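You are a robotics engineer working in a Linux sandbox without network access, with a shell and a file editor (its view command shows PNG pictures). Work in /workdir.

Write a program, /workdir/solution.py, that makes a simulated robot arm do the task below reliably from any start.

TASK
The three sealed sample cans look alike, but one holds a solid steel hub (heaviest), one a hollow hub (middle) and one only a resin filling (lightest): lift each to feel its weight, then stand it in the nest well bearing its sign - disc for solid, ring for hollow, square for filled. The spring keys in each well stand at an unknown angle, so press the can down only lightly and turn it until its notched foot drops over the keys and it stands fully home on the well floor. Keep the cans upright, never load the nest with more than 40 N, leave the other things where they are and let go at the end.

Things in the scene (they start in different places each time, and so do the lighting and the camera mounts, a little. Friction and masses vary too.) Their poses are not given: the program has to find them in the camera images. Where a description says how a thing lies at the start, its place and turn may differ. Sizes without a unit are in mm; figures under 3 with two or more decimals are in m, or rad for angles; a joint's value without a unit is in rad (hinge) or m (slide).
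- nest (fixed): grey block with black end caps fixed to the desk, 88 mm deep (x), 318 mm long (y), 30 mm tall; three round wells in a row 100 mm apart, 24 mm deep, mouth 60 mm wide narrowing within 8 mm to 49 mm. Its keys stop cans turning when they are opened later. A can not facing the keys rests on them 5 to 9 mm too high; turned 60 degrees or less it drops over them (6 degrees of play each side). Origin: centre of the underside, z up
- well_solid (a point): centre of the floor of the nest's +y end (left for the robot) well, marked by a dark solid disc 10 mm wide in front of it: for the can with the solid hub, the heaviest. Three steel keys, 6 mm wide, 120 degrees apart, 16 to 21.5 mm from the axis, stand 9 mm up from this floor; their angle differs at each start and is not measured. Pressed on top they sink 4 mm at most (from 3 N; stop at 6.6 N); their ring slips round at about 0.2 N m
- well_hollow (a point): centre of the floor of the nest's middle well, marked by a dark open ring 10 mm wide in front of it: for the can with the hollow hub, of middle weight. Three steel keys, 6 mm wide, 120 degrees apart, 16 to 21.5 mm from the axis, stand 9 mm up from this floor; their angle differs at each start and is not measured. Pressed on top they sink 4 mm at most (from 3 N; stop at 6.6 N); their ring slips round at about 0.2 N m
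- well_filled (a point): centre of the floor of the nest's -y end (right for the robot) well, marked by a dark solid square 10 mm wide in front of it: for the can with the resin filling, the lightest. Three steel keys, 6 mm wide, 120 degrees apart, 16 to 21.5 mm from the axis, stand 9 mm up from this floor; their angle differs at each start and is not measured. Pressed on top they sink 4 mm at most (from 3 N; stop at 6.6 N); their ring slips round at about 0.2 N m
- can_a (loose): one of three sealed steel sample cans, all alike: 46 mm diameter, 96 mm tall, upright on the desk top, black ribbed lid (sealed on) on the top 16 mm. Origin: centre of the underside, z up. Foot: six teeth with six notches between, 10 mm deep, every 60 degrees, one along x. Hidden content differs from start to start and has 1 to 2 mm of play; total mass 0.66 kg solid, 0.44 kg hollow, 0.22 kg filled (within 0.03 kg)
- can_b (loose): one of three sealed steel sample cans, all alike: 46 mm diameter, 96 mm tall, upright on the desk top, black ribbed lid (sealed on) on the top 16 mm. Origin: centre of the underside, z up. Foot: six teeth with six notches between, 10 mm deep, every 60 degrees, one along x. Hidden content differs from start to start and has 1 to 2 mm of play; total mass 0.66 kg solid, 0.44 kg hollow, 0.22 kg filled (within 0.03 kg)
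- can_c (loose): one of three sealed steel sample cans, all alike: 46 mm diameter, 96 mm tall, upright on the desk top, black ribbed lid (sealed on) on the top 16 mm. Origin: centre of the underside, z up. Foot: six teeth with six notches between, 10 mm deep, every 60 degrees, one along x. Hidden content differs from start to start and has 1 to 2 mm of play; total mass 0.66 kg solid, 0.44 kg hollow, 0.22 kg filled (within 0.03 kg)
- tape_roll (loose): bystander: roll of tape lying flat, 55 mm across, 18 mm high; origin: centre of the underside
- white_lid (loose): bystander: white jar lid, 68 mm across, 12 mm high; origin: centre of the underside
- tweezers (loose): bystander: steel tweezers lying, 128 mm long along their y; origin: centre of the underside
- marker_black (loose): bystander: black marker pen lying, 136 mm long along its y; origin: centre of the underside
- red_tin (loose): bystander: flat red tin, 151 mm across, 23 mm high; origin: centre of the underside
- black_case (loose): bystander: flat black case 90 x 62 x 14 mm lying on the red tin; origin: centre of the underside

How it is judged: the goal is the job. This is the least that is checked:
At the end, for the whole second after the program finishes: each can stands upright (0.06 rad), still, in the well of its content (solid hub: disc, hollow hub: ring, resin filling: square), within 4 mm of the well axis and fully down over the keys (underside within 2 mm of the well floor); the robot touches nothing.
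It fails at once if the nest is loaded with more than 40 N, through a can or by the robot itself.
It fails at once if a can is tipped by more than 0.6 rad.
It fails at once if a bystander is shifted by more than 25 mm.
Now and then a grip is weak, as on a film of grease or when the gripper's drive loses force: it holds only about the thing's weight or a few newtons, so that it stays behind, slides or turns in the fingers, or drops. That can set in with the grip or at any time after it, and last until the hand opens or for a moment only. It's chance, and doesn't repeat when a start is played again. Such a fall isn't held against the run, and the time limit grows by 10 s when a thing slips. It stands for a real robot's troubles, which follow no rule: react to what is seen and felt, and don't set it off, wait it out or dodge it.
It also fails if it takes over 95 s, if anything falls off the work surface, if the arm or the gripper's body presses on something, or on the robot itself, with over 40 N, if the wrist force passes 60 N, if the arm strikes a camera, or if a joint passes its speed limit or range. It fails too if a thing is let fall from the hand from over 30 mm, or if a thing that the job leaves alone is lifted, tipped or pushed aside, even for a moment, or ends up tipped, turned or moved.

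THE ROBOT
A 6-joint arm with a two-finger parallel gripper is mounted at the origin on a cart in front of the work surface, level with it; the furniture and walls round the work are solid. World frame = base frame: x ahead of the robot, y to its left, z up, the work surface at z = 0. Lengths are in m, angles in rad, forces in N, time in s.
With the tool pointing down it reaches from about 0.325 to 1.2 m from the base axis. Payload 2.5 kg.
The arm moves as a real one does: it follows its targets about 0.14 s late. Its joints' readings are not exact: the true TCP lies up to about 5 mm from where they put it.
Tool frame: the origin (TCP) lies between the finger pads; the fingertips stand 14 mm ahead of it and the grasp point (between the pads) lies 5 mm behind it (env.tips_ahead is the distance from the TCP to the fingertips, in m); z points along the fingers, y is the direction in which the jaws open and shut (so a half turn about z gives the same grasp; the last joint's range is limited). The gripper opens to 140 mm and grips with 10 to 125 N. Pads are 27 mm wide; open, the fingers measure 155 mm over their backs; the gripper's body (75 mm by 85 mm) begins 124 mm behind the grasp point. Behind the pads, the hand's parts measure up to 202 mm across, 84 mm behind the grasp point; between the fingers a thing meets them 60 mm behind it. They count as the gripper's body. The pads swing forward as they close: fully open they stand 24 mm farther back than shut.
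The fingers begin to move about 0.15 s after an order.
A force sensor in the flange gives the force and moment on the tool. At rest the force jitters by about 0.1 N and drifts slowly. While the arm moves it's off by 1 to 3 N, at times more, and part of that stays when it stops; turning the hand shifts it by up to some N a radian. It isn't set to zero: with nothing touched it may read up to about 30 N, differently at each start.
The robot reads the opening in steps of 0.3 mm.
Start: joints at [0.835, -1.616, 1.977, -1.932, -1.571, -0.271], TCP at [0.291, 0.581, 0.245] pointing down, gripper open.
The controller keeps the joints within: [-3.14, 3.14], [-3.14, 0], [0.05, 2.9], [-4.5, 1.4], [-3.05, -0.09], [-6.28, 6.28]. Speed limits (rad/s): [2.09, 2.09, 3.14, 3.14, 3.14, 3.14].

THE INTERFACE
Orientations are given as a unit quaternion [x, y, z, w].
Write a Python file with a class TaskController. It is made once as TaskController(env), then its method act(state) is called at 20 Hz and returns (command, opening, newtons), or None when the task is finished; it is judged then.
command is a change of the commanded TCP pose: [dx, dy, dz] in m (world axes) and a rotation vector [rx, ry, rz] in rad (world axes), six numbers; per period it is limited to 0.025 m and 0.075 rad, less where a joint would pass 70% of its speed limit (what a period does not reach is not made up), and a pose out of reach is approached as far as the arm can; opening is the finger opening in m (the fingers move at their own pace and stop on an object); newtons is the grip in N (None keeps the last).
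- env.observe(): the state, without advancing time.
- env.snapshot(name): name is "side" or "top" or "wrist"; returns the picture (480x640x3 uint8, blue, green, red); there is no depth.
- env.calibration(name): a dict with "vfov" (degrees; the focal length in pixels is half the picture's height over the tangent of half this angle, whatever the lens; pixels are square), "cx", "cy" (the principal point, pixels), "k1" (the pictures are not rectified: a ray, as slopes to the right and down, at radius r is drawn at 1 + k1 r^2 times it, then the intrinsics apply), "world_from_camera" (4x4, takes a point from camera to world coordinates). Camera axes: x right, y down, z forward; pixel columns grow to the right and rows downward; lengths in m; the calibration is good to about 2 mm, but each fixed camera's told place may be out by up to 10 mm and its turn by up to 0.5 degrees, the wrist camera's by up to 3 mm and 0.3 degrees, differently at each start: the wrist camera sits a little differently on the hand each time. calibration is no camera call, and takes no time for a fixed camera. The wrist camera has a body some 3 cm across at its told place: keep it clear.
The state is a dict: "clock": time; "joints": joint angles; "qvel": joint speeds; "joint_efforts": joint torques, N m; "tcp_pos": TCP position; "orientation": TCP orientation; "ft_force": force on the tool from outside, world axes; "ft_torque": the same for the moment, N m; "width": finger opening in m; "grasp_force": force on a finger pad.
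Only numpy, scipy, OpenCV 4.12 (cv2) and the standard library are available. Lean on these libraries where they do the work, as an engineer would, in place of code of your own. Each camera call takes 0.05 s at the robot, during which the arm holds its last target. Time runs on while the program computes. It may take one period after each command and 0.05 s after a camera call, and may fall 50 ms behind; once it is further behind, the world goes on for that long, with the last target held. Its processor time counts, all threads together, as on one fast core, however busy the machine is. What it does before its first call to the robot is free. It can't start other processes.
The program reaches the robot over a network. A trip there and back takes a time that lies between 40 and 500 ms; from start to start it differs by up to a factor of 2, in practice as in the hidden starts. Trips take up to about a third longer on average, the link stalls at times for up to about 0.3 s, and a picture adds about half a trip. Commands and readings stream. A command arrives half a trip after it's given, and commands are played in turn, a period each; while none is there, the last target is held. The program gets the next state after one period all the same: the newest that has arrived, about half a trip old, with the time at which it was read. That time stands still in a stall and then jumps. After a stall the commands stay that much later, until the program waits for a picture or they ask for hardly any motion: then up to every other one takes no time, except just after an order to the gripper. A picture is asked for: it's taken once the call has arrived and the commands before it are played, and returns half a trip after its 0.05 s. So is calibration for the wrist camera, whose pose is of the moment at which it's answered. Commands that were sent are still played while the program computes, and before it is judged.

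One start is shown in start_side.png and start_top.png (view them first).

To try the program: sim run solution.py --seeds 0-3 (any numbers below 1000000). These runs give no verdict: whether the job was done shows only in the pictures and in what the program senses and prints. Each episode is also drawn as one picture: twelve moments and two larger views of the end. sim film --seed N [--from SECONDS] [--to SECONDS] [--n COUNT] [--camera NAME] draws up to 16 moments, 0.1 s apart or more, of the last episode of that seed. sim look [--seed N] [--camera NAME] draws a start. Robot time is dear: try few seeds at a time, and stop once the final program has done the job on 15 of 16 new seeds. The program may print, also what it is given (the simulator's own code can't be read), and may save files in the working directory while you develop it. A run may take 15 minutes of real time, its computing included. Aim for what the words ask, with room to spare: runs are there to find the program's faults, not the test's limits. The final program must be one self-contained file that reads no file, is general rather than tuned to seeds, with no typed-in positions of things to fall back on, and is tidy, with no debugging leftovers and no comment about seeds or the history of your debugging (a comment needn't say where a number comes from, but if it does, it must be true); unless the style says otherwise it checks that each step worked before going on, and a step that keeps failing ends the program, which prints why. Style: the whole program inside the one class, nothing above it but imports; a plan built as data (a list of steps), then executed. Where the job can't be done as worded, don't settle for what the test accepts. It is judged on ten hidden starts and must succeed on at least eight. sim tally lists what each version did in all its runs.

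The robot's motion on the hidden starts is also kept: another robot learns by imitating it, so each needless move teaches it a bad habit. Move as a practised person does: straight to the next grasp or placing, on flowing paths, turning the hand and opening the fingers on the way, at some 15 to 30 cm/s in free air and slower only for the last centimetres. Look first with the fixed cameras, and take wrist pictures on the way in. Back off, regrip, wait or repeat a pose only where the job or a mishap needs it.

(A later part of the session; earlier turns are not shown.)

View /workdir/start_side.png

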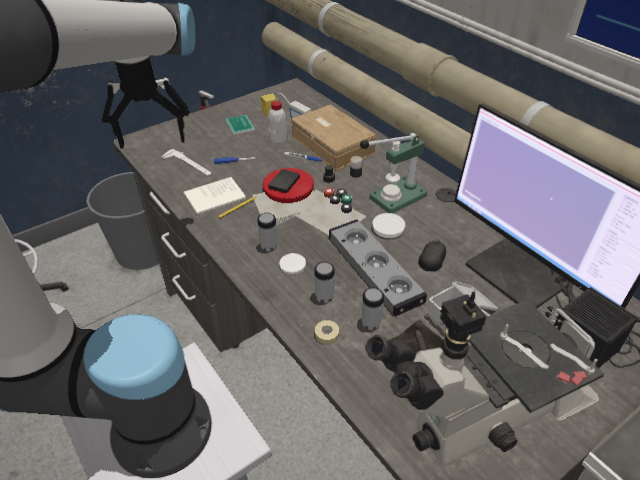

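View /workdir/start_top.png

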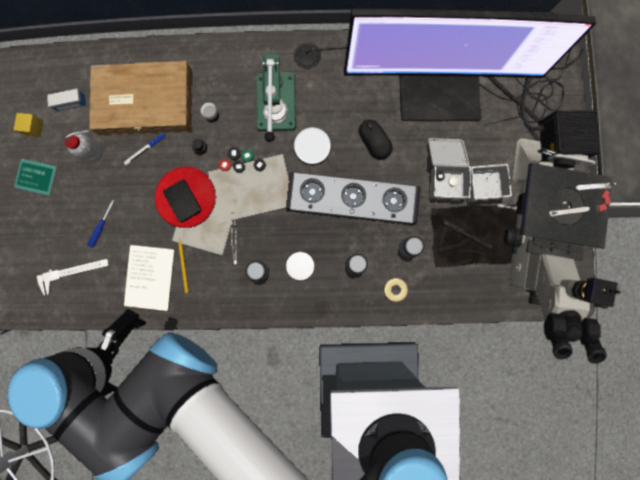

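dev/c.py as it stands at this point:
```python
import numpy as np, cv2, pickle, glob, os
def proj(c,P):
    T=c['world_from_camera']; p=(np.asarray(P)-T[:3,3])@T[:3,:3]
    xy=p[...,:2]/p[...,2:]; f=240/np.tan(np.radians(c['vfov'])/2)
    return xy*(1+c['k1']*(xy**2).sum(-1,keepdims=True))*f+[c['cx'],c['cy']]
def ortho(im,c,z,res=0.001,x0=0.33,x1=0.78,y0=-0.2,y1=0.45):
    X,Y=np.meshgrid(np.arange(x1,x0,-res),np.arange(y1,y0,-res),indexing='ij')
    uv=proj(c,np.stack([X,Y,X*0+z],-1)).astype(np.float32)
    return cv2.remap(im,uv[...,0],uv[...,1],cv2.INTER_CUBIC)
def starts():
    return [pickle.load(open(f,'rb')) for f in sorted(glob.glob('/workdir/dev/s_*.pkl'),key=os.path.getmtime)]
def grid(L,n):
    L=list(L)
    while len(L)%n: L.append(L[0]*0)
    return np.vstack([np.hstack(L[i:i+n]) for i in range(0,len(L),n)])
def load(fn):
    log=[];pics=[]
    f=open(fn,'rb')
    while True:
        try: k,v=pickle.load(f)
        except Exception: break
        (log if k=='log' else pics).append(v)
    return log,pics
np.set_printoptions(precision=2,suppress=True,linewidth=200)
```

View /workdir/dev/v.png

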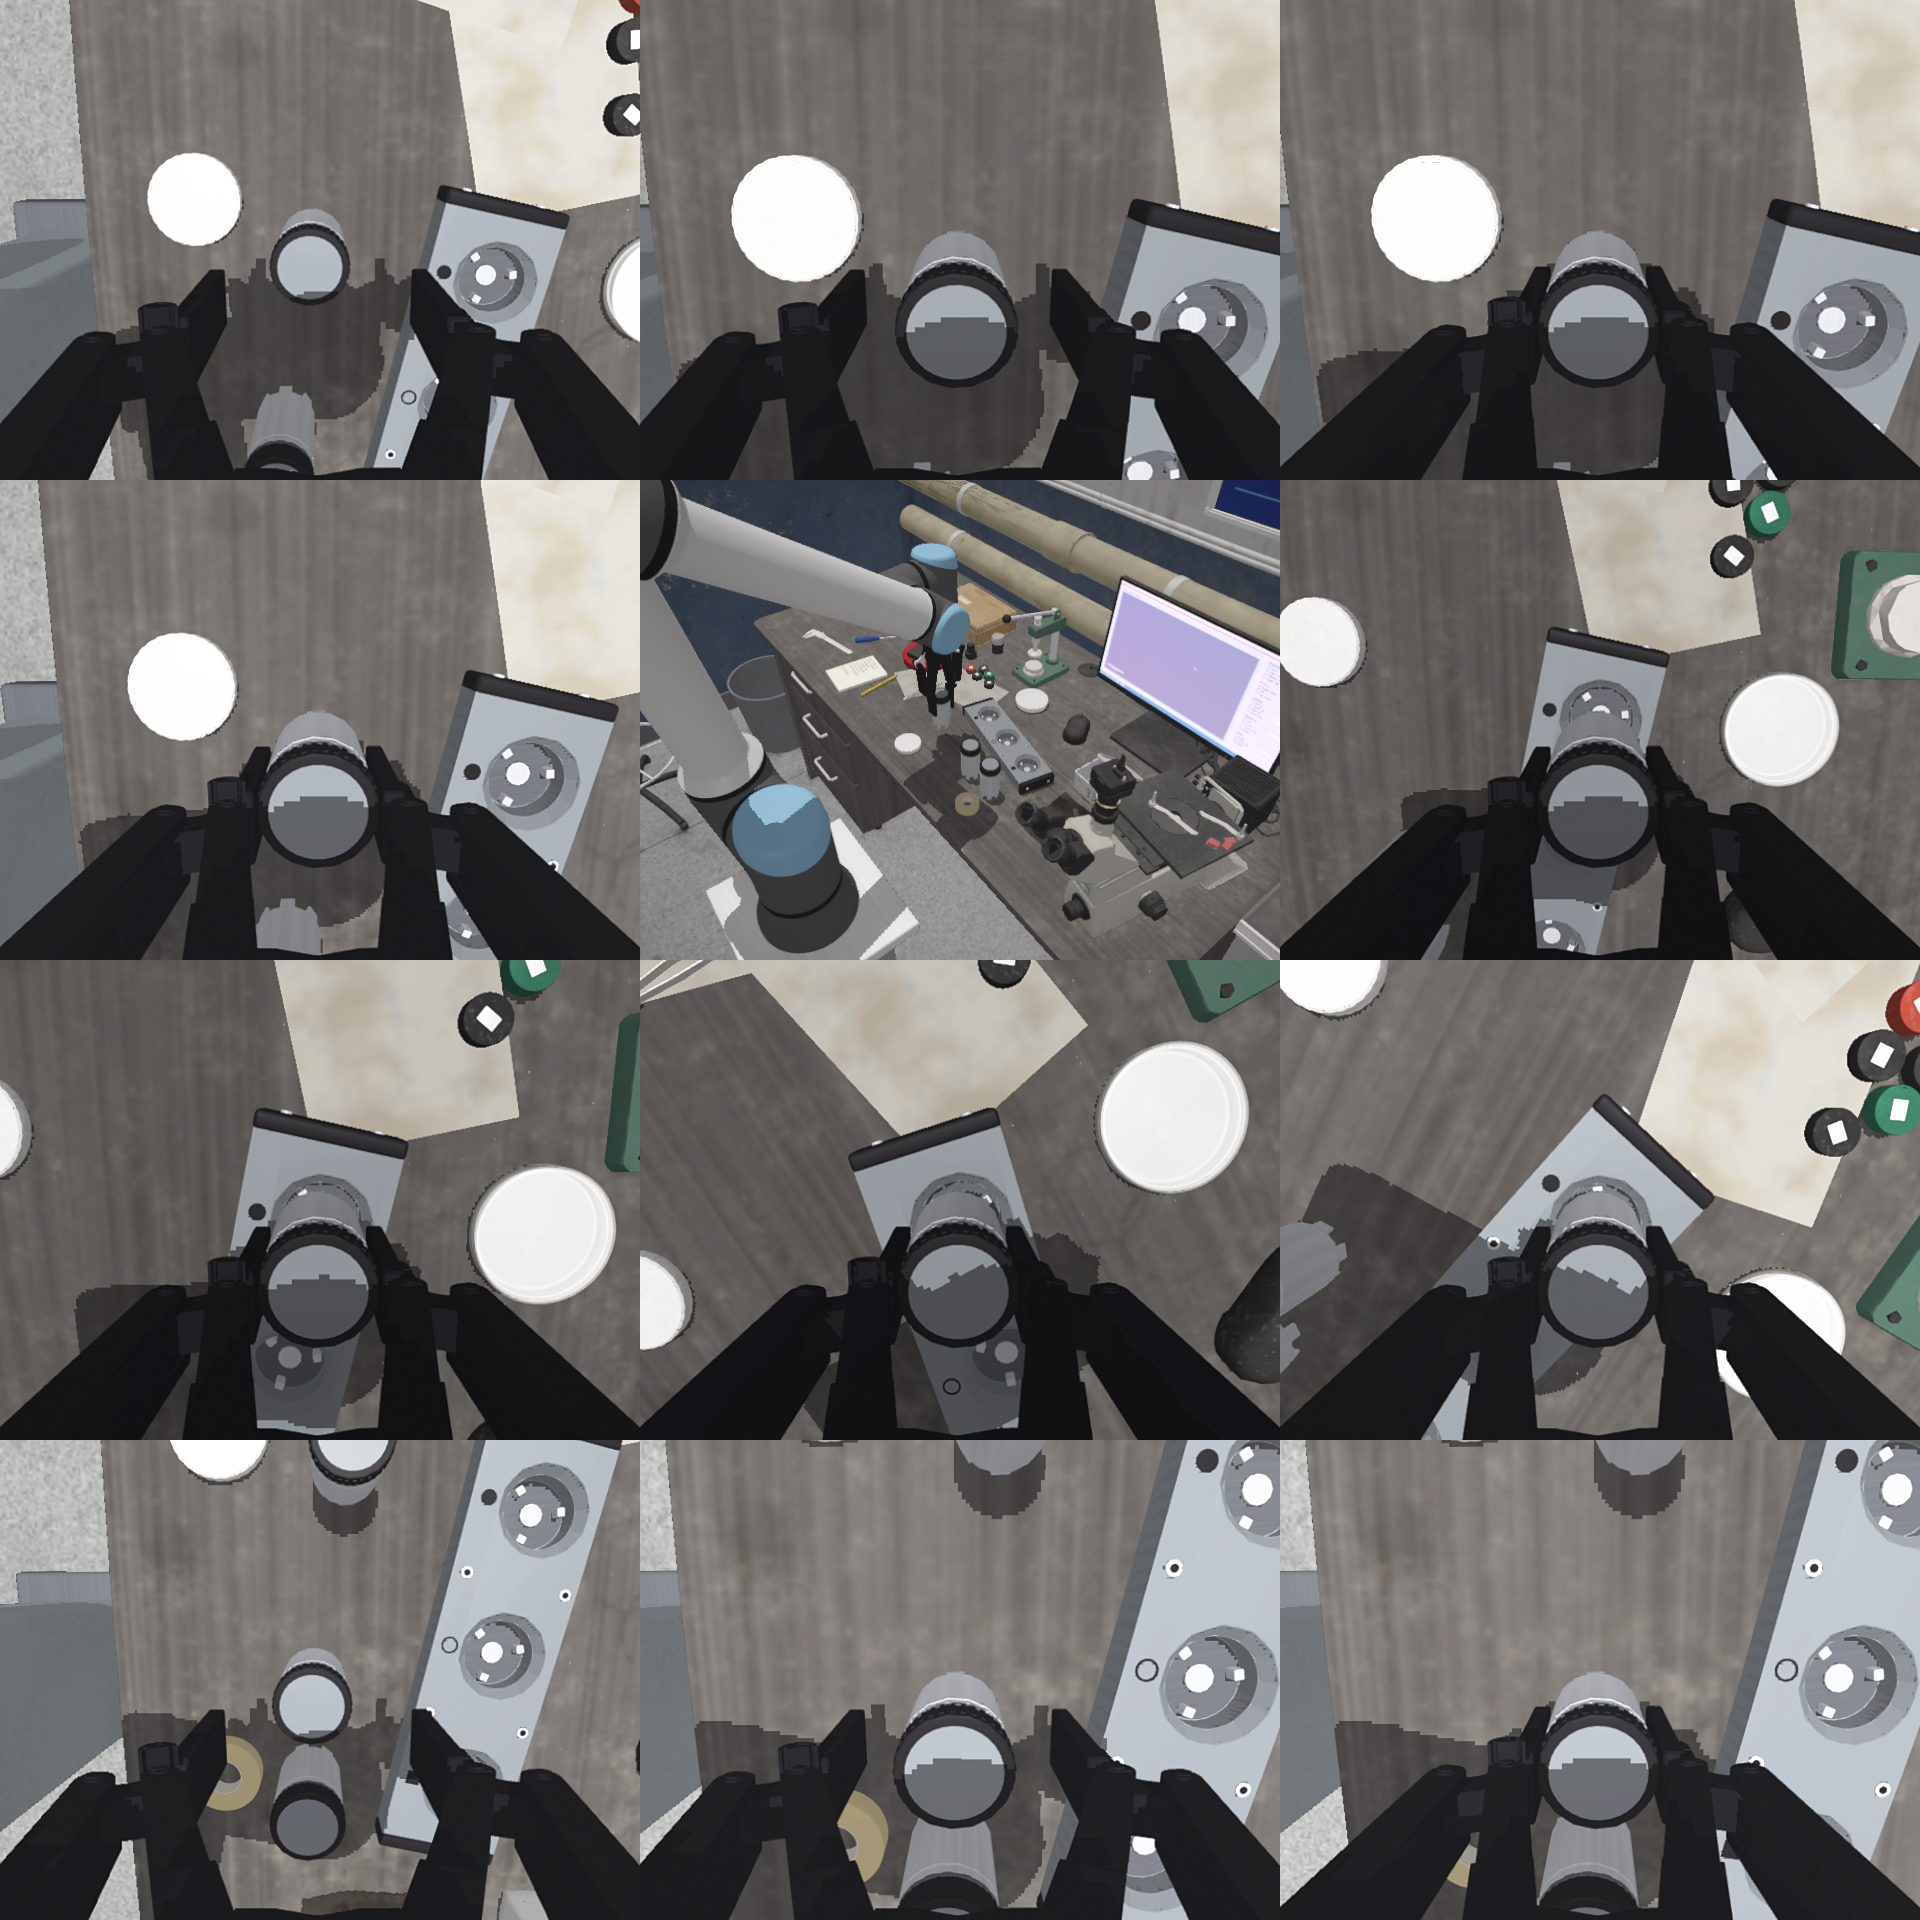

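```bash
cd /workdir/dev; cp e1.pkl e1_a.pkl; python3 -c "
from c import *
log,pics=load('e1.pkl')
np.set_printoptions(precision=3)
# UR10e-like check
def fk(q):
    a=[0,-.6127,-.57155,0,0,0];d=[.1807,0,0,.17415,.11985,.11655];al=[np.pi/2,0,0,np.pi/2,-np.pi/2,0]
    T=np.diag([-1.,-1,1,1]);o=[]
    for i in range(6):
        o.append(T.copy());c,s=np.cos(q[i]),np.sin(q[i]);ca,sa=np.cos(al[i]),np.sin(al[i])
        T=T@np.array([[c,-s*ca,s*sa,a[i]*c],[s,c*ca,-c*sa,a[i]*s],[0,sa,ca,d[i]],[0,0,0,1]])
    return T,o
for i in range(1,len(log)):
    if log[i][0]!=log[i-1][0] and log[i-1][0] in('w','tare','weigh','weigh2','open'):
        S=[l[4] for l in log[i-6:i]];m=lambda k:np.mean([s[k] for s in S],0)
        T,o=fk(m('joints'));p=m('tcp_pos');J=[np.cross(f[:3,2],p-f[:3,3])[2] for f in o]
        print(log[i-1][0],'%.1f'%S[-1]['clock'],p,T[:3,3]-p,'%.2f'%m('ft_force')[2],m('joint_efforts')[:5],np.array(J[1:4]),m('joints')[1:4])
for p in pics[1:4]:
    from scipy.spatial.transform import Rotation as R
    T=np.eye(4);T[:3,:3]=R.from_quat(p[4]['orientation']).as_matrix();T[:3,3]=p[4]['tcp_pos'];np.set_printoptions(precision=5);print(np.linalg.inv(T)@p[2]['world_from_camera'],p[3]['clock'],p[4]['clock'])
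"
```

```text
w 1.1 [0.291 0.581 0.245] [0.    0.    0.229] -8.88 [  0.023 -40.632 -44.559  -4.258  -0.001] [-0.626 -0.654 -0.119] [-1.616  1.977 -1.932]
w 4.3 [0.488 0.232 0.16 ] [0.    0.    0.229] -9.02 [ -0.004 -25.312 -41.847  -4.251  -0.008] [-0.512 -0.619 -0.119] [-1.746  2.255 -2.08 ]
tare 6.8 [0.484 0.231 0.06 ] [0.    0.    0.229] -9.22 [  0.021 -31.141 -35.849  -4.265  -0.024] [-0.507 -0.54  -0.12 ] [-1.624  2.368 -2.315]
weigh 11.1 [0.484 0.231 0.075] [0.    0.    0.229] -13.22 [ -0.009 -32.173 -39.341  -4.767  -0.007] [-0.507 -0.554 -0.119] [-1.647  2.355 -2.277]
weigh2 12.8 [0.484 0.231 0.11 ] [0.    0.    0.229] -13.97 [  0.001 -29.716 -41.717  -4.756  -0.02 ] [-0.507 -0.584 -0.119] [-1.696  2.319 -2.193]
w 15.4 [0.614 0.205 0.18 ] [0.001 0.    0.229] -13.41 [ -0.019 -45.401 -44.982  -4.754   0.013] [-0.623 -0.624 -0.119] [-1.572  2.06  -2.058]
w 17.1 [0.614 0.205 0.105] [0.    0.    0.229] -13.52 [ -0.021 -49.222 -41.262  -4.77   -0.03 ] [-0.623 -0.578 -0.119] [-1.496  2.137 -2.21 ]
w 19.3 [0.614 0.205 0.105] [0.    0.    0.229] -13.15 [ -0.002 -49.231 -41.219  -4.77   -0.013] [-0.623 -0.578 -0.119] [-1.496  2.137 -2.21 ]
w 22.1 [0.614 0.205 0.105] [0.    0.    0.229] -13.75 [  0.018 -49.254 -41.147  -4.756  -0.021] [-0.623 -0.578 -0.119] [-1.496  2.137 -2.21 ]
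w 26.1 [0.483 0.231 0.067] [0.001 0.    0.229] -13.34 [  0.246 -35.743 -39.849  -4.523  -0.006] [-0.507 -0.546 -0.119] [-1.635  2.362 -2.297]
open 29.6 [0.484 0.231 0.06 ] [0.    0.    0.229] -8.78 [ -0.029 -31.172 -35.785  -4.266  -0.014] [-0.507 -0.54  -0.12 ] [-1.624  2.369 -2.316]
w 31.8 [0.466 0.086 0.16 ] [0.    0.    0.229] -8.74 [  0.462 -12.991 -42.708  -4.274  -0.017] [-0.441 -0.629 -0.119] [-1.884  2.352 -2.039]
tare 34.4 [0.464 0.086 0.06 ] [0.    0.    0.229] -9.17 [  0.002 -19.524 -36.458  -4.244  -0.023] [-0.439 -0.548 -0.12 ] [-1.751  2.473 -2.294]
weigh 38.7 [0.464 0.086 0.075] [0.    0.    0.229] -11.10 [ -0.004 -19.185 -38.807  -4.488  -0.012] [-0.438 -0.563 -0.119] [-1.776  2.458 -2.252]
weigh2 40.4 [0.464 0.086 0.11 ] [0.    0.    0.229] -11.11 [  0.007 -16.571 -41.26   -4.493  -0.004] [-0.438 -0.594 -0.119] [-1.828  2.418 -2.16 ]
w 41.7 [0.464 0.086 0.065] [0.001 0.    0.229] -11.30 [  0.157 -21.957 -38.738  -4.363  -0.01 ] [-0.438 -0.553 -0.119] [-1.759  2.469 -2.28 ]
open 45.2 [0.464 0.086 0.06 ] [0.    0.    0.229] -8.75 [ -0.013 -19.567 -36.429  -4.219   0.004] [-0.439 -0.548 -0.12 ] [-1.75   2.474 -2.295]
w 47.1 [0.462 0.012 0.16 ] [ 0.    -0.     0.229] -8.87 [  0.23  -10.87  -42.863  -4.263   0.013] [-0.428 -0.632 -0.119] [-1.91   2.368 -2.029]
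tare 49.6 [0.461 0.01  0.06 ] [0.    0.    0.229] -8.51 [  0.004 -17.464 -36.635  -4.267  -0.03 ] [-0.427 -0.551 -0.12 ] [-1.774  2.49  -2.287]
weigh 53.9 [0.461 0.01  0.075] [ 0.    -0.     0.229] -11.17 [  0.051 -16.925 -39.174  -4.626   0.087] [-0.427 -0.566 -0.119] [-1.799  2.474 -2.245]
weigh2 55.5 [0.461 0.01  0.11 ] [ 0.001 -0.     0.229] -10.69 [  0.061 -14.275 -41.541  -4.642   0.106] [-0.427 -0.597 -0.119] [-1.852  2.434 -2.152]
w 56.9 [0.461 0.01  0.065] [0.    0.    0.229] -6.75 [  0.129 -18.327 -37.855  -4.434   0.21 ] [-0.427 -0.555 -0.119] [-1.782  2.485 -2.274]
open 60.4 [0.461 0.01  0.06 ] [0.    0.    0.229] -8.50 [ -0.012 -17.494 -36.618  -4.257   0.006] [-0.427 -0.55  -0.12 ] [-1.773  2.491 -2.289]
[[ 0.00083 -0.97931 -0.20235  0.06813]
 [ 1.       0.00093 -0.0004   0.00299]
 [ 0.00058 -0.20235  0.97931 -0.21134]
 [ 0.       0.       0.       1.     ]] 4.5833 4.6667
[[ 0.00082 -0.97932 -0.20232  0.06812]
 [ 1.       0.0009  -0.00032  0.00301]
 [ 0.00049 -0.20232  0.97932 -0.2114 ]
 [ 0.       0.       0.       1.     ]] 7.0667 7.1417
[[ 0.00083 -0.97932 -0.20229  0.06812]
 [ 1.       0.00092 -0.00032  0.00305]
 [ 0.0005  -0.20229  0.97932 -0.21139]
 [ 0.       0.       0.       1.     ]] 9.1167 9.2083
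```

```bash
cd /workdir/dev; python3 -c "
from c import *
log,pics=load('e1_a.pkl')
n,im,c,_,_=pics[10]
o=ortho(im,c,0.03,0.0003,0.53,0.68,-0.03,0.28)
n,im,c,_,_=pics[7]
z=cv2.resize(im[120:420,170:470],None,fx=3.44,fy=3.44,interpolation=cv2.INTER_NEAREST)
w=min(o.shape[1],z.shape[1]);cv2.imwrite('v.png',np.vstack([o[:,:w],z[:,:w]]))
S=starts()
g=lambda a:(255*(a/255.)**.5).astype(np.uint8)
cv2.imwrite('v2.png',grid([g(cv2.resize(np.hstack([d['wrist'][260:350,90:170],d['wrist'][260:350,460:540]]),None,fx=3,fy=3,interpolation=cv2.INTER_NEAREST)) for d in S],3))
"
```

View /workdir/dev/v.png

View /workdir/dev/v2.png

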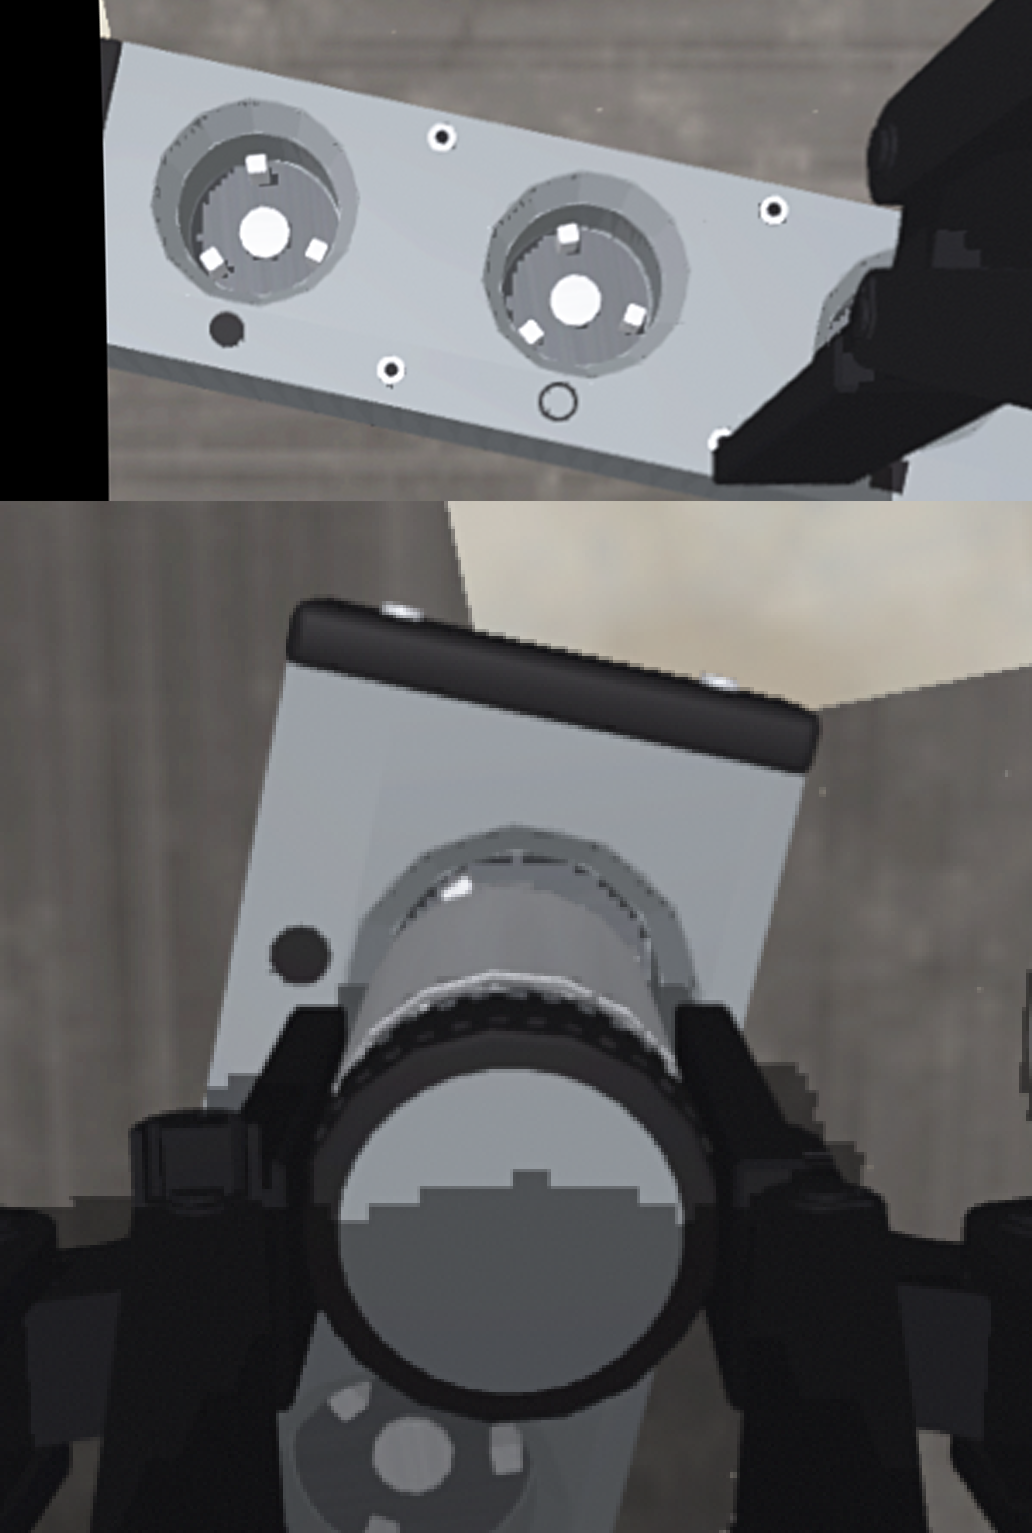

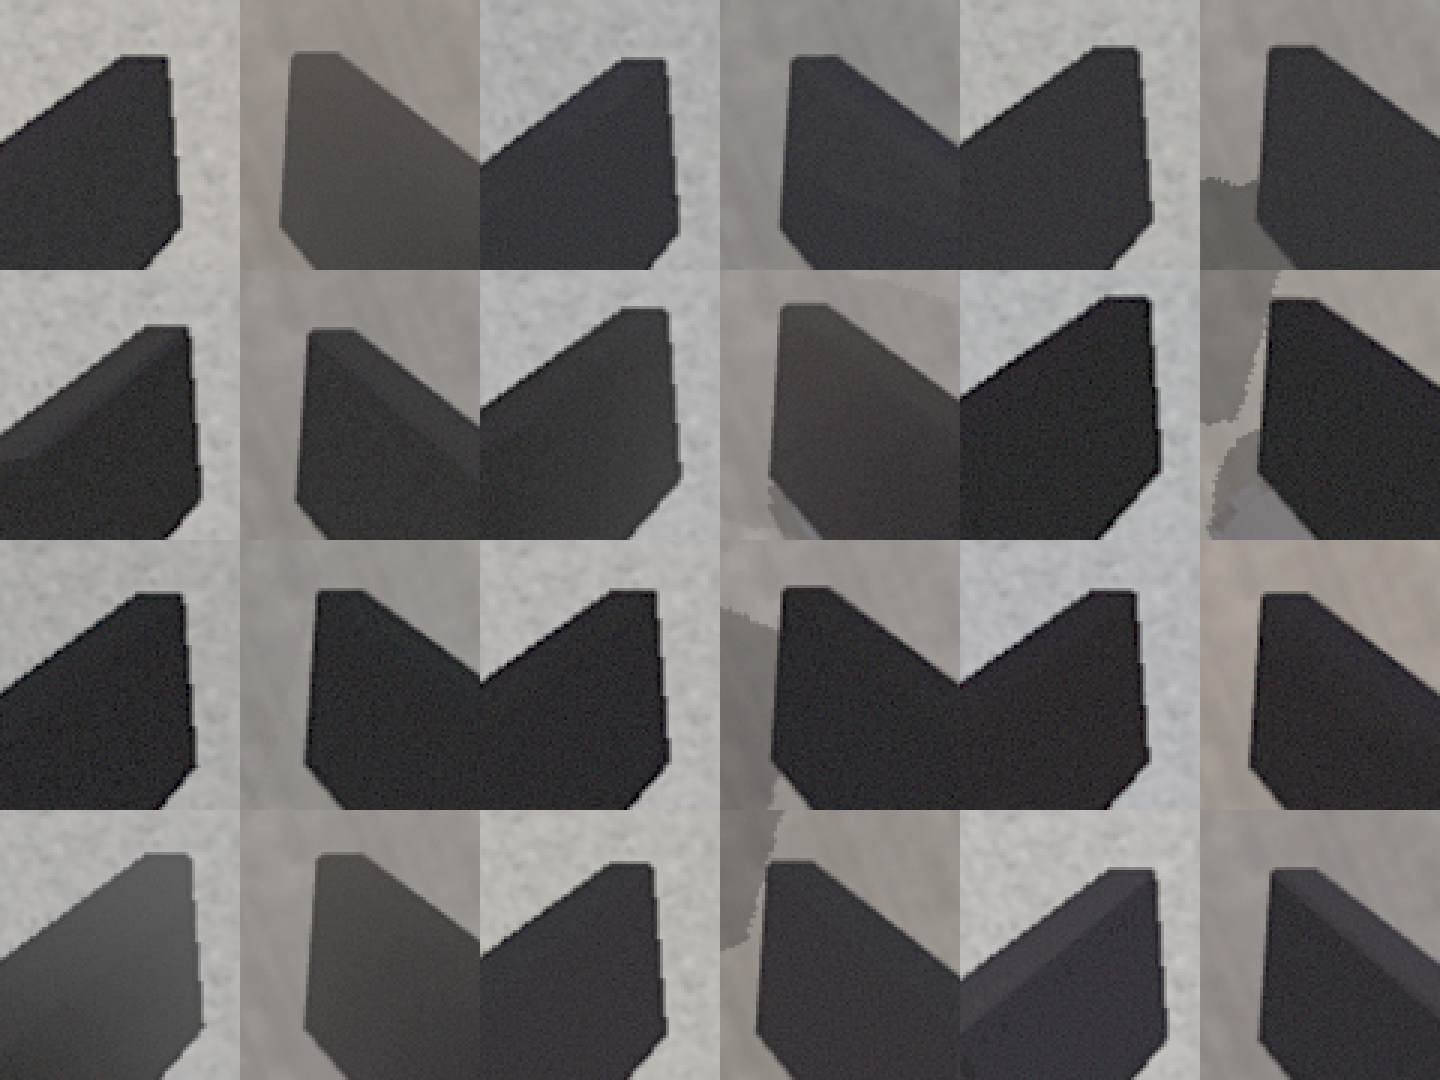

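```bash
cd /workdir/dev; cat > f1.py <<'E'
from c import *
from scipy.optimize import least_squares
from scipy.spatial.transform import Rotation as R
from scipy import ndimage as ni
np.set_printoptions(precision=2)
def gray(im): return cv2.cvtColor(im,cv2.COLOR_BGR2GRAY).astype(np.float32)
def find(g,c,P,N,T,reach):
    uv=proj(c,P);t=proj(c,P+1e-4*T)-uv;n=t[:,::-1]*[1,-1];n/=np.linalg.norm(n,axis=1)[:,None]
    n*=np.sign((n*(proj(c,P+1e-4*N)-uv)).sum(1))[:,None]
    s=np.arange(-reach-1,reach+1.01,.5);q=uv[:,None]+s[:,None]*n[:,None]
    pr=cv2.remap(g,q[...,0].astype('f4'),q[...,1].astype('f4'),cv2.INTER_LINEAR,borderValue=np.nan)
    d=pr[:,2:]-pr[:,:-2];s=s[1:-1];ok=np.isfinite(d).all(1);d=np.nan_to_num(d)
    k=d[:,1:-1].argmax(1)+1;i=np.arange(len(P));a,b,e=d[i,k-1],d[i,k],d[i,k+1]
    off=s[k]+.25*(a-e)/np.minimum(a-2*b+e,-1e-6)
    ok&=(b>4)&(b>=a)&(b>=e)
    return uv+off[:,None]*n,n,ok
def line(a,b,nrm,n):
    a,b=np.array(a),np.array(b);t=np.linspace(0,1,n)[:,None]
    return a+t*(b-a),np.tile(nrm,(n,1))*1.,np.tile((b-a)/np.linalg.norm(b-a),(n,1))
def circ(c,r,sg,n):
    a=(np.arange(n)+.5)*2*np.pi/n;u=np.c_[np.cos(a),np.sin(a),0*a]
    return np.array(c)+r*u,sg*u,np.c_[-u[:,1],u[:,0],0*a]
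def cat(L): return [np.vstack(x) for x in zip(*L)]
def fingers(s):
    zt,hw,th,yi=s;L=[]
    for k in(1,-1):
        L+=[line([-.011,k*yi,zt],[.011,k*yi,zt],[0,-k,0],12),line([hw,k*(yi+.0015),zt],[hw,k*(yi+.005),zt],[1,0,0],5),
            line([hw,k*(yi+th),zt-.004],[hw,k*(yi+th),zt-.03],[1,0,0],12),line([-hw,k*yi,zt-.004],[-hw,k*yi,zt-.03],[-1,0,0],12)]
    return cat(L)
def mount(st,c):
    T=np.eye(4);T[:3,:3]=R.from_quat(st['orientation']).as_matrix();T[:3,3]=st['tcp_pos'];return np.linalg.inv(T)@c['world_from_camera']
def pert(c,M,x):
    T=M.copy();T[:3,3]+=x[:3]*1e-3;T[:3,:3]=R.from_rotvec(x[3:6]*1e-3).as_matrix()@T[:3,:3];return dict(c,world_from_camera=T)
if __name__=='__main__':
    S=starts();n=len(S)
    x=np.r_[np.array([-10,13.5,7.5]),np.zeros(6*n)]
    for reach in(10,4,2,2):
        sh=lambda x:np.r_[x[:3]*1e-3,.07]
        cam=lambda x,i:pert(S[i]['wristc'],mount(S[i]['st'],S[i]['wristc']),x[3+6*i:9+6*i])
        ob=[find(gray(d['wrist']),cam(x,i),*fingers(sh(x)),reach) for i,d in enumerate(S)]
        def res(x):
            P=fingers(sh(x))[0]
            return np.concatenate([(((proj(cam(x,i),P)-q)*nn).sum(1))[ok] for i,(q,nn,ok) in enumerate(ob)]+[(x[3:].reshape(-1,6)/[2,2,2,3,3,3]*.3).ravel()])
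        r=least_squares(res,x,loss='soft_l1',f_scale=.3);x=r.x
        print(x[:3],np.median(abs(r.fun)),len(r.fun))
    print(x[3:].reshape(-1,6),x[3:].reshape(-1,6).mean(0))
    q,nn,ok=ob[1];print((((proj(cam(x,1),fingers(sh(x))[0])-q)*nn).sum(1)))
E
python3 f1.py
```

```text
[-12.28  13.02   6.53] 0.1348348305944056 1044
[-12.26  13.04   6.49] 0.11703985175029118 1056
[-12.27  13.03   6.51] 0.11271423484789149 1056
[-12.27  13.03   6.5 ] 0.11413892602692949 1056
[[-0.29  1.36  0.14  0.86  1.18  4.11]
 [ 0.51 -2.61  0.83 -4.55 -1.12  2.66]
 [-1.36 -1.38  1.24 -1.58 -0.11  1.47]
 [ 1.41 -1.7  -0.42  1.07 -3.43 -1.65]
 [-1.93 -0.83 -2.27 -0.03 -0.38  5.08]
 [-3.36 -2.26 -1.1  -0.87 -0.86 -1.64]
 [-1.42 -1.62  2.01  0.4   2.16  3.79]
 [-1.47 -0.05  0.53  0.48  2.45  4.36]
 [-0.61  0.33  0.5   3.43  0.52 -0.74]
 [-0.65 -2.11  0.92  1.49 -5.03  1.44]
 [ 0.57  0.4  -1.68 -2.55 -1.63  2.12]
 [ 0.79 -1.2  -1.23  4.81  1.23  1.79]] [-0.65 -0.97 -0.04  0.25 -0.42  1.9 ]
[ 0.15  0.02 -0.25  0.13 -0.01 -0.27  0.22  0.01 -0.28  0.32  0.02 -0.27  0.05  0.06  0.13  0.09 -0.07  0.08 -0.15  0.04  0.01 -0.14 -0.06  0.02 -0.03  0.05 -0.26 -0.13 -0.22 -0.09 -0.14  0.01 -0.11
 -0.02  0.02 -0.05  0.04 -0.22  0.1   0.07 -0.05 -0.29 -0.39  0.16  0.19 -0.3   0.25  0.27 -0.14  0.26  0.28 -0.14  0.43 -0.1  -0.13 -0.17 -0.13 -0.18  0.19 -0.24  0.03  0.06 -0.25  0.33 -0.02  0.1
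  0.28  0.15  0.37  0.31  0.02 -0.26 -0.05  0.16 -0.15  0.19  0.17  0.01  0.2  -0.16  0.27 -0.07]
```

```bash
cd /workdir/dev; cat > f2.py <<'E'
from f1 import *
log,pics=load('e1_a.pkl')
W=[p for p in pics if p[0]=='wrist']
x=np.array([0.51,-2.61,0.83,-4.55,-1.12,2.66])
M=mount(W[0][4],W[0][2]);M2=pert(W[0][2],M,x)['world_from_camera']
cams=[dict(p[2],world_from_camera=p[2]['world_from_camera']@np.linalg.inv(M)@M2) for p in W]
def nest(g):
    wx,mx,mr,cap,sx1,sx2,sr,ap,hw,rr,br,bz=np.array(g)*1e-3;z=.03;L=[]
    for k in(-1,1):
        L+=[line([k*hw,-.145,z],[k*hw,.145,z],[-k,0,0],60),line([-.04,k*cap,z],[.04,k*cap,z],[0,-k,0],16)]
        for sx in(sx1,sx2):L.append(circ([sx,k*.05,z+.0005],sr,1,8))
    for y in(-.1,0,.1):
        for a in np.arange(12)*np.pi/6:
            u=np.array([np.cos(a),np.sin(a),0]);t=np.array([-u[1],u[0],0]);m=np.array([wx,y,z])+ap*u
            L.append(line(m-.005*t,m+.005*t,u,3))
        L.append(circ([wx,y,bz],br,-1,12))
    L+=[circ([mx,.1,z],mr,1,16),circ([mx,0,z],rr,1,16)]
    for a in np.arange(4)*np.pi/2:
        u=np.array([np.cos(a),np.sin(a),0]);t=np.array([-u[1],u[0],0]);m=np.array([mx,-.1,z])+mr*u
        L.append(line(m-.003*t,m+.003*t,u,4))
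    return cat(L)
def place(m,p):
    Rm=R.from_rotvec([0,0,p[3]*1e-3]).as_matrix();return m[0]@Rm.T+p[:3]*1e-3,m[1]@Rm.T,m[2]@Rm.T
G=[gray(p[1]) for p in W]
g0=np.array([6,-33.5,5,150,-35,35,2,30,44,6,7.5,7])
idx=[8,9,0,1,3,4,5,6,7,12]
x=np.r_[g0,np.tile([587,106,0,-215],len(idx))]
for it,reach in enumerate((8,6,4,3,2,2)):
    ob=[]
    for k,i in enumerate(idx):
        m=place(nest(x[:12]),x[12+4*k:16+4*k]);q,nn,ok=find(G[i],cams[i],*m,reach)
        dark=cv2.morphologyEx((G[i]<35).astype('u1'),cv2.MORPH_OPEN,np.ones((9,9)));dark[:260]=0;dark=cv2.dilate(dark,np.ones((7,7)))
        qq=np.clip(q,0,[639,479]).astype(int);ok&=dark[qq[:,1],qq[:,0]]==0
        ob.append((q,nn,ok))
    def res(x):
        m=nest(x[:12]);X=x[12:].reshape(-1,4)
        return np.concatenate([(((proj(cams[i],place(m,X[k])[0])-ob[k][0])*ob[k][1]).sum(1))[ob[k][2]] for k,i in enumerate(idx)]+[(x[:12]-g0)*(3 if it<1 else .1),((X-X.mean(0))*[.3,.3,.3,.1]).ravel()])
    r=least_squares(res,x,loss='cauchy',f_scale=reach/5);x=r.x
    print(x[:12],np.median(abs(r.fun)),len(r.fun))
for k,i in enumerate(idx):
    p=x[12+4*k:16+4*k];print(i,p,place([np.array([[x[0]*1e-3,.1,.03]])]*3,p)[0]*1e3,ob[k][2].sum(),W[i][4]['tcp_pos'])
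V=[]
for k,i in list(enumerate(idx))[:9]:
    im=W[i][1].copy();q,nn,ok=ob[k];e=((proj(cams[i],place(nest(x[:12]),x[12+4*k:16+4*k])[0])-q)*nn).sum(1)
    for a,b in zip(q[ok],e[ok]):cv2.circle(im,tuple(np.int32(a+.5)),1,(0,255,0) if abs(b)<.6 else (0,0,255),-1)
    V.append(im)
cv2.imwrite('v.png',grid(V,3))
# lid
for i in range(len(W)):
    p=W[i][4]['tcp_pos'];held=W[i][4]['width']<.05
    y=np.r_[p[:2]*1e3,p[2]*1e3+36 if held else 96,19.]
    for reach in(10,5,2,2):
        q,nn,ok=find(G[i],cams[i],*circ(y[:3]*1e-3,y[3]*1e-3,-1,64),reach)
        r=least_squares(lambda y:np.r_[((proj(cams[i],circ(y[:3]*1e-3,y[3]*1e-3,-1,64)[0])-q)*nn).sum(1)[ok],100*(y[3]-19)],y,loss='cauchy',f_scale=reach/5);y=r.x
    print(i,held,y,y[:3]-p*1e3,np.median(abs(r.fun)))
E
python3 f2.py
```

View /workdir/dev/v.png

```text
[  5.99 -32.59   4.74 148.1  -36.96  34.47   0.05  29.81  44.14   5.29   7.26   8.15] 0.2459839135158176 1575
[  6.08 -32.5    5.14 148.13 -37.01  33.13  -1.27  29.93  44.15   5.86   7.88   8.38] 0.1637792237431794 1632
[  6.07 -32.5    5.15 148.15 -37.    33.4   -1.42  29.93  44.16   5.85   7.91   8.43] 0.13799139900446683 1614
[  6.06 -32.51   5.15 148.16 -37.    33.35  -1.4   29.93  44.16   5.85   7.91   8.45] 0.13143427093184545 1595
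[  6.06 -32.51   5.15 148.15 -37.    33.37  -1.35  29.92  44.16   5.85   7.91   8.46] 0.1270968681254844 1580
[  6.06 -32.5    5.15 148.16 -37.    33.37  -1.34  29.92  44.16   5.85   7.91   8.46] 0.12384978520622386 1576
8 [ 588.63  106.24    5.18 -217.8 ] [[616.16 202.57  35.18]] 276 [0.47 0.09 0.16]
9 [ 588.76  106.      5.12 -218.15] [[616.32 202.32  35.12]] 164 [0.46 0.09 0.06]
0 [ 587.42  106.55    5.29 -218.53] [[615.02 202.85  35.29]] 171 [0.49 0.23 0.16]
1 [ 587.79  106.26    5.03 -218.35] [[615.37 202.57  35.03]] 87 [0.48 0.23 0.06]
3 [ 587.64  106.45    5.24 -218.53] [[615.24 202.75  35.24]] 114 [0.48 0.23 0.11]
4 [ 587.76  107.04    5.24 -218.11] [[615.32 203.36  35.24]] 140 [0.61 0.21 0.18]
5 [ 587.96  106.94    5.17 -217.82] [[615.49 203.27  35.17]] 106 [0.61 0.21 0.1 ]
6 [ 587.56  106.91    4.99 -216.98] [[615.01 203.26  34.99]] 113 [0.61 0.21 0.1 ]
7 [ 588.31  106.99    5.2  -217.77] [[615.83 203.32  35.2 ]] 105 [0.61 0.2  0.1 ]
12 [ 589.22  106.      4.98 -217.53] [[616.72 202.34  34.98]] 248 [0.46 0.01 0.16]
0 False [483.02 229.79  94.6   19.  ] [ -5.01  -2.24 -65.45] 0.0780191549655146
1 False [483.41 229.5   96.56  19.  ] [-0.58 -1.53 36.57] 0.062206905949636154
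2 True [484.17 229.48  96.45  19.  ] [ 0.13 -1.57 36.29] 0.08249705223444212
3 True [483.75 229.41 145.93  19.  ] [ 0.1  -1.58 36.24] 0.08126215834677389
4 True [613.77 203.44 215.85  19.  ] [ 0.13 -1.58 36.25] 0.09037642669298751
5 True [613.74 203.42 140.86  19.  ] [ 0.12 -1.6  36.22] 0.0862992032057915
6 True [612.96 203.61 140.89  19.  ] [-0.69 -1.41 36.22] 0.0796121482502537
7 True [614.47 203.72 140.94  19.  ] [ 0.84 -1.27 36.31] 0.11792657032158103
8 False [462.39  84.38  94.3   19.  ] [ -3.62  -1.65 -65.72] 0.052369487023922794
9 False [462.6   83.99  96.15  19.  ] [-1.36 -2.05 36.15] 0.07057779677289802
10 True [464.22  83.98  96.38  19.  ] [ 0.1  -2.02 36.18] 0.0751188521333488
11 True [463.97  84.04 146.    19.  ] [ 0.14 -2.02 36.16] 0.09009493809243643
12 False [459.73   9.07  94.38  19.  ] [ -2.26  -2.97 -65.64] 0.06726973249066072
13 False [459.87   8.68  96.06  19.  ] [-1.12 -1.34 36.06] 0.07212851284094836
14 True [460.92   8.72  96.2   19.  ] [ 0.06 -1.35 36.26] 0.07456430477328431
15 True [460.67   6.51 138.45  19.  ] [-0.14 -3.56 28.6 ] 0.4164607021224144
```

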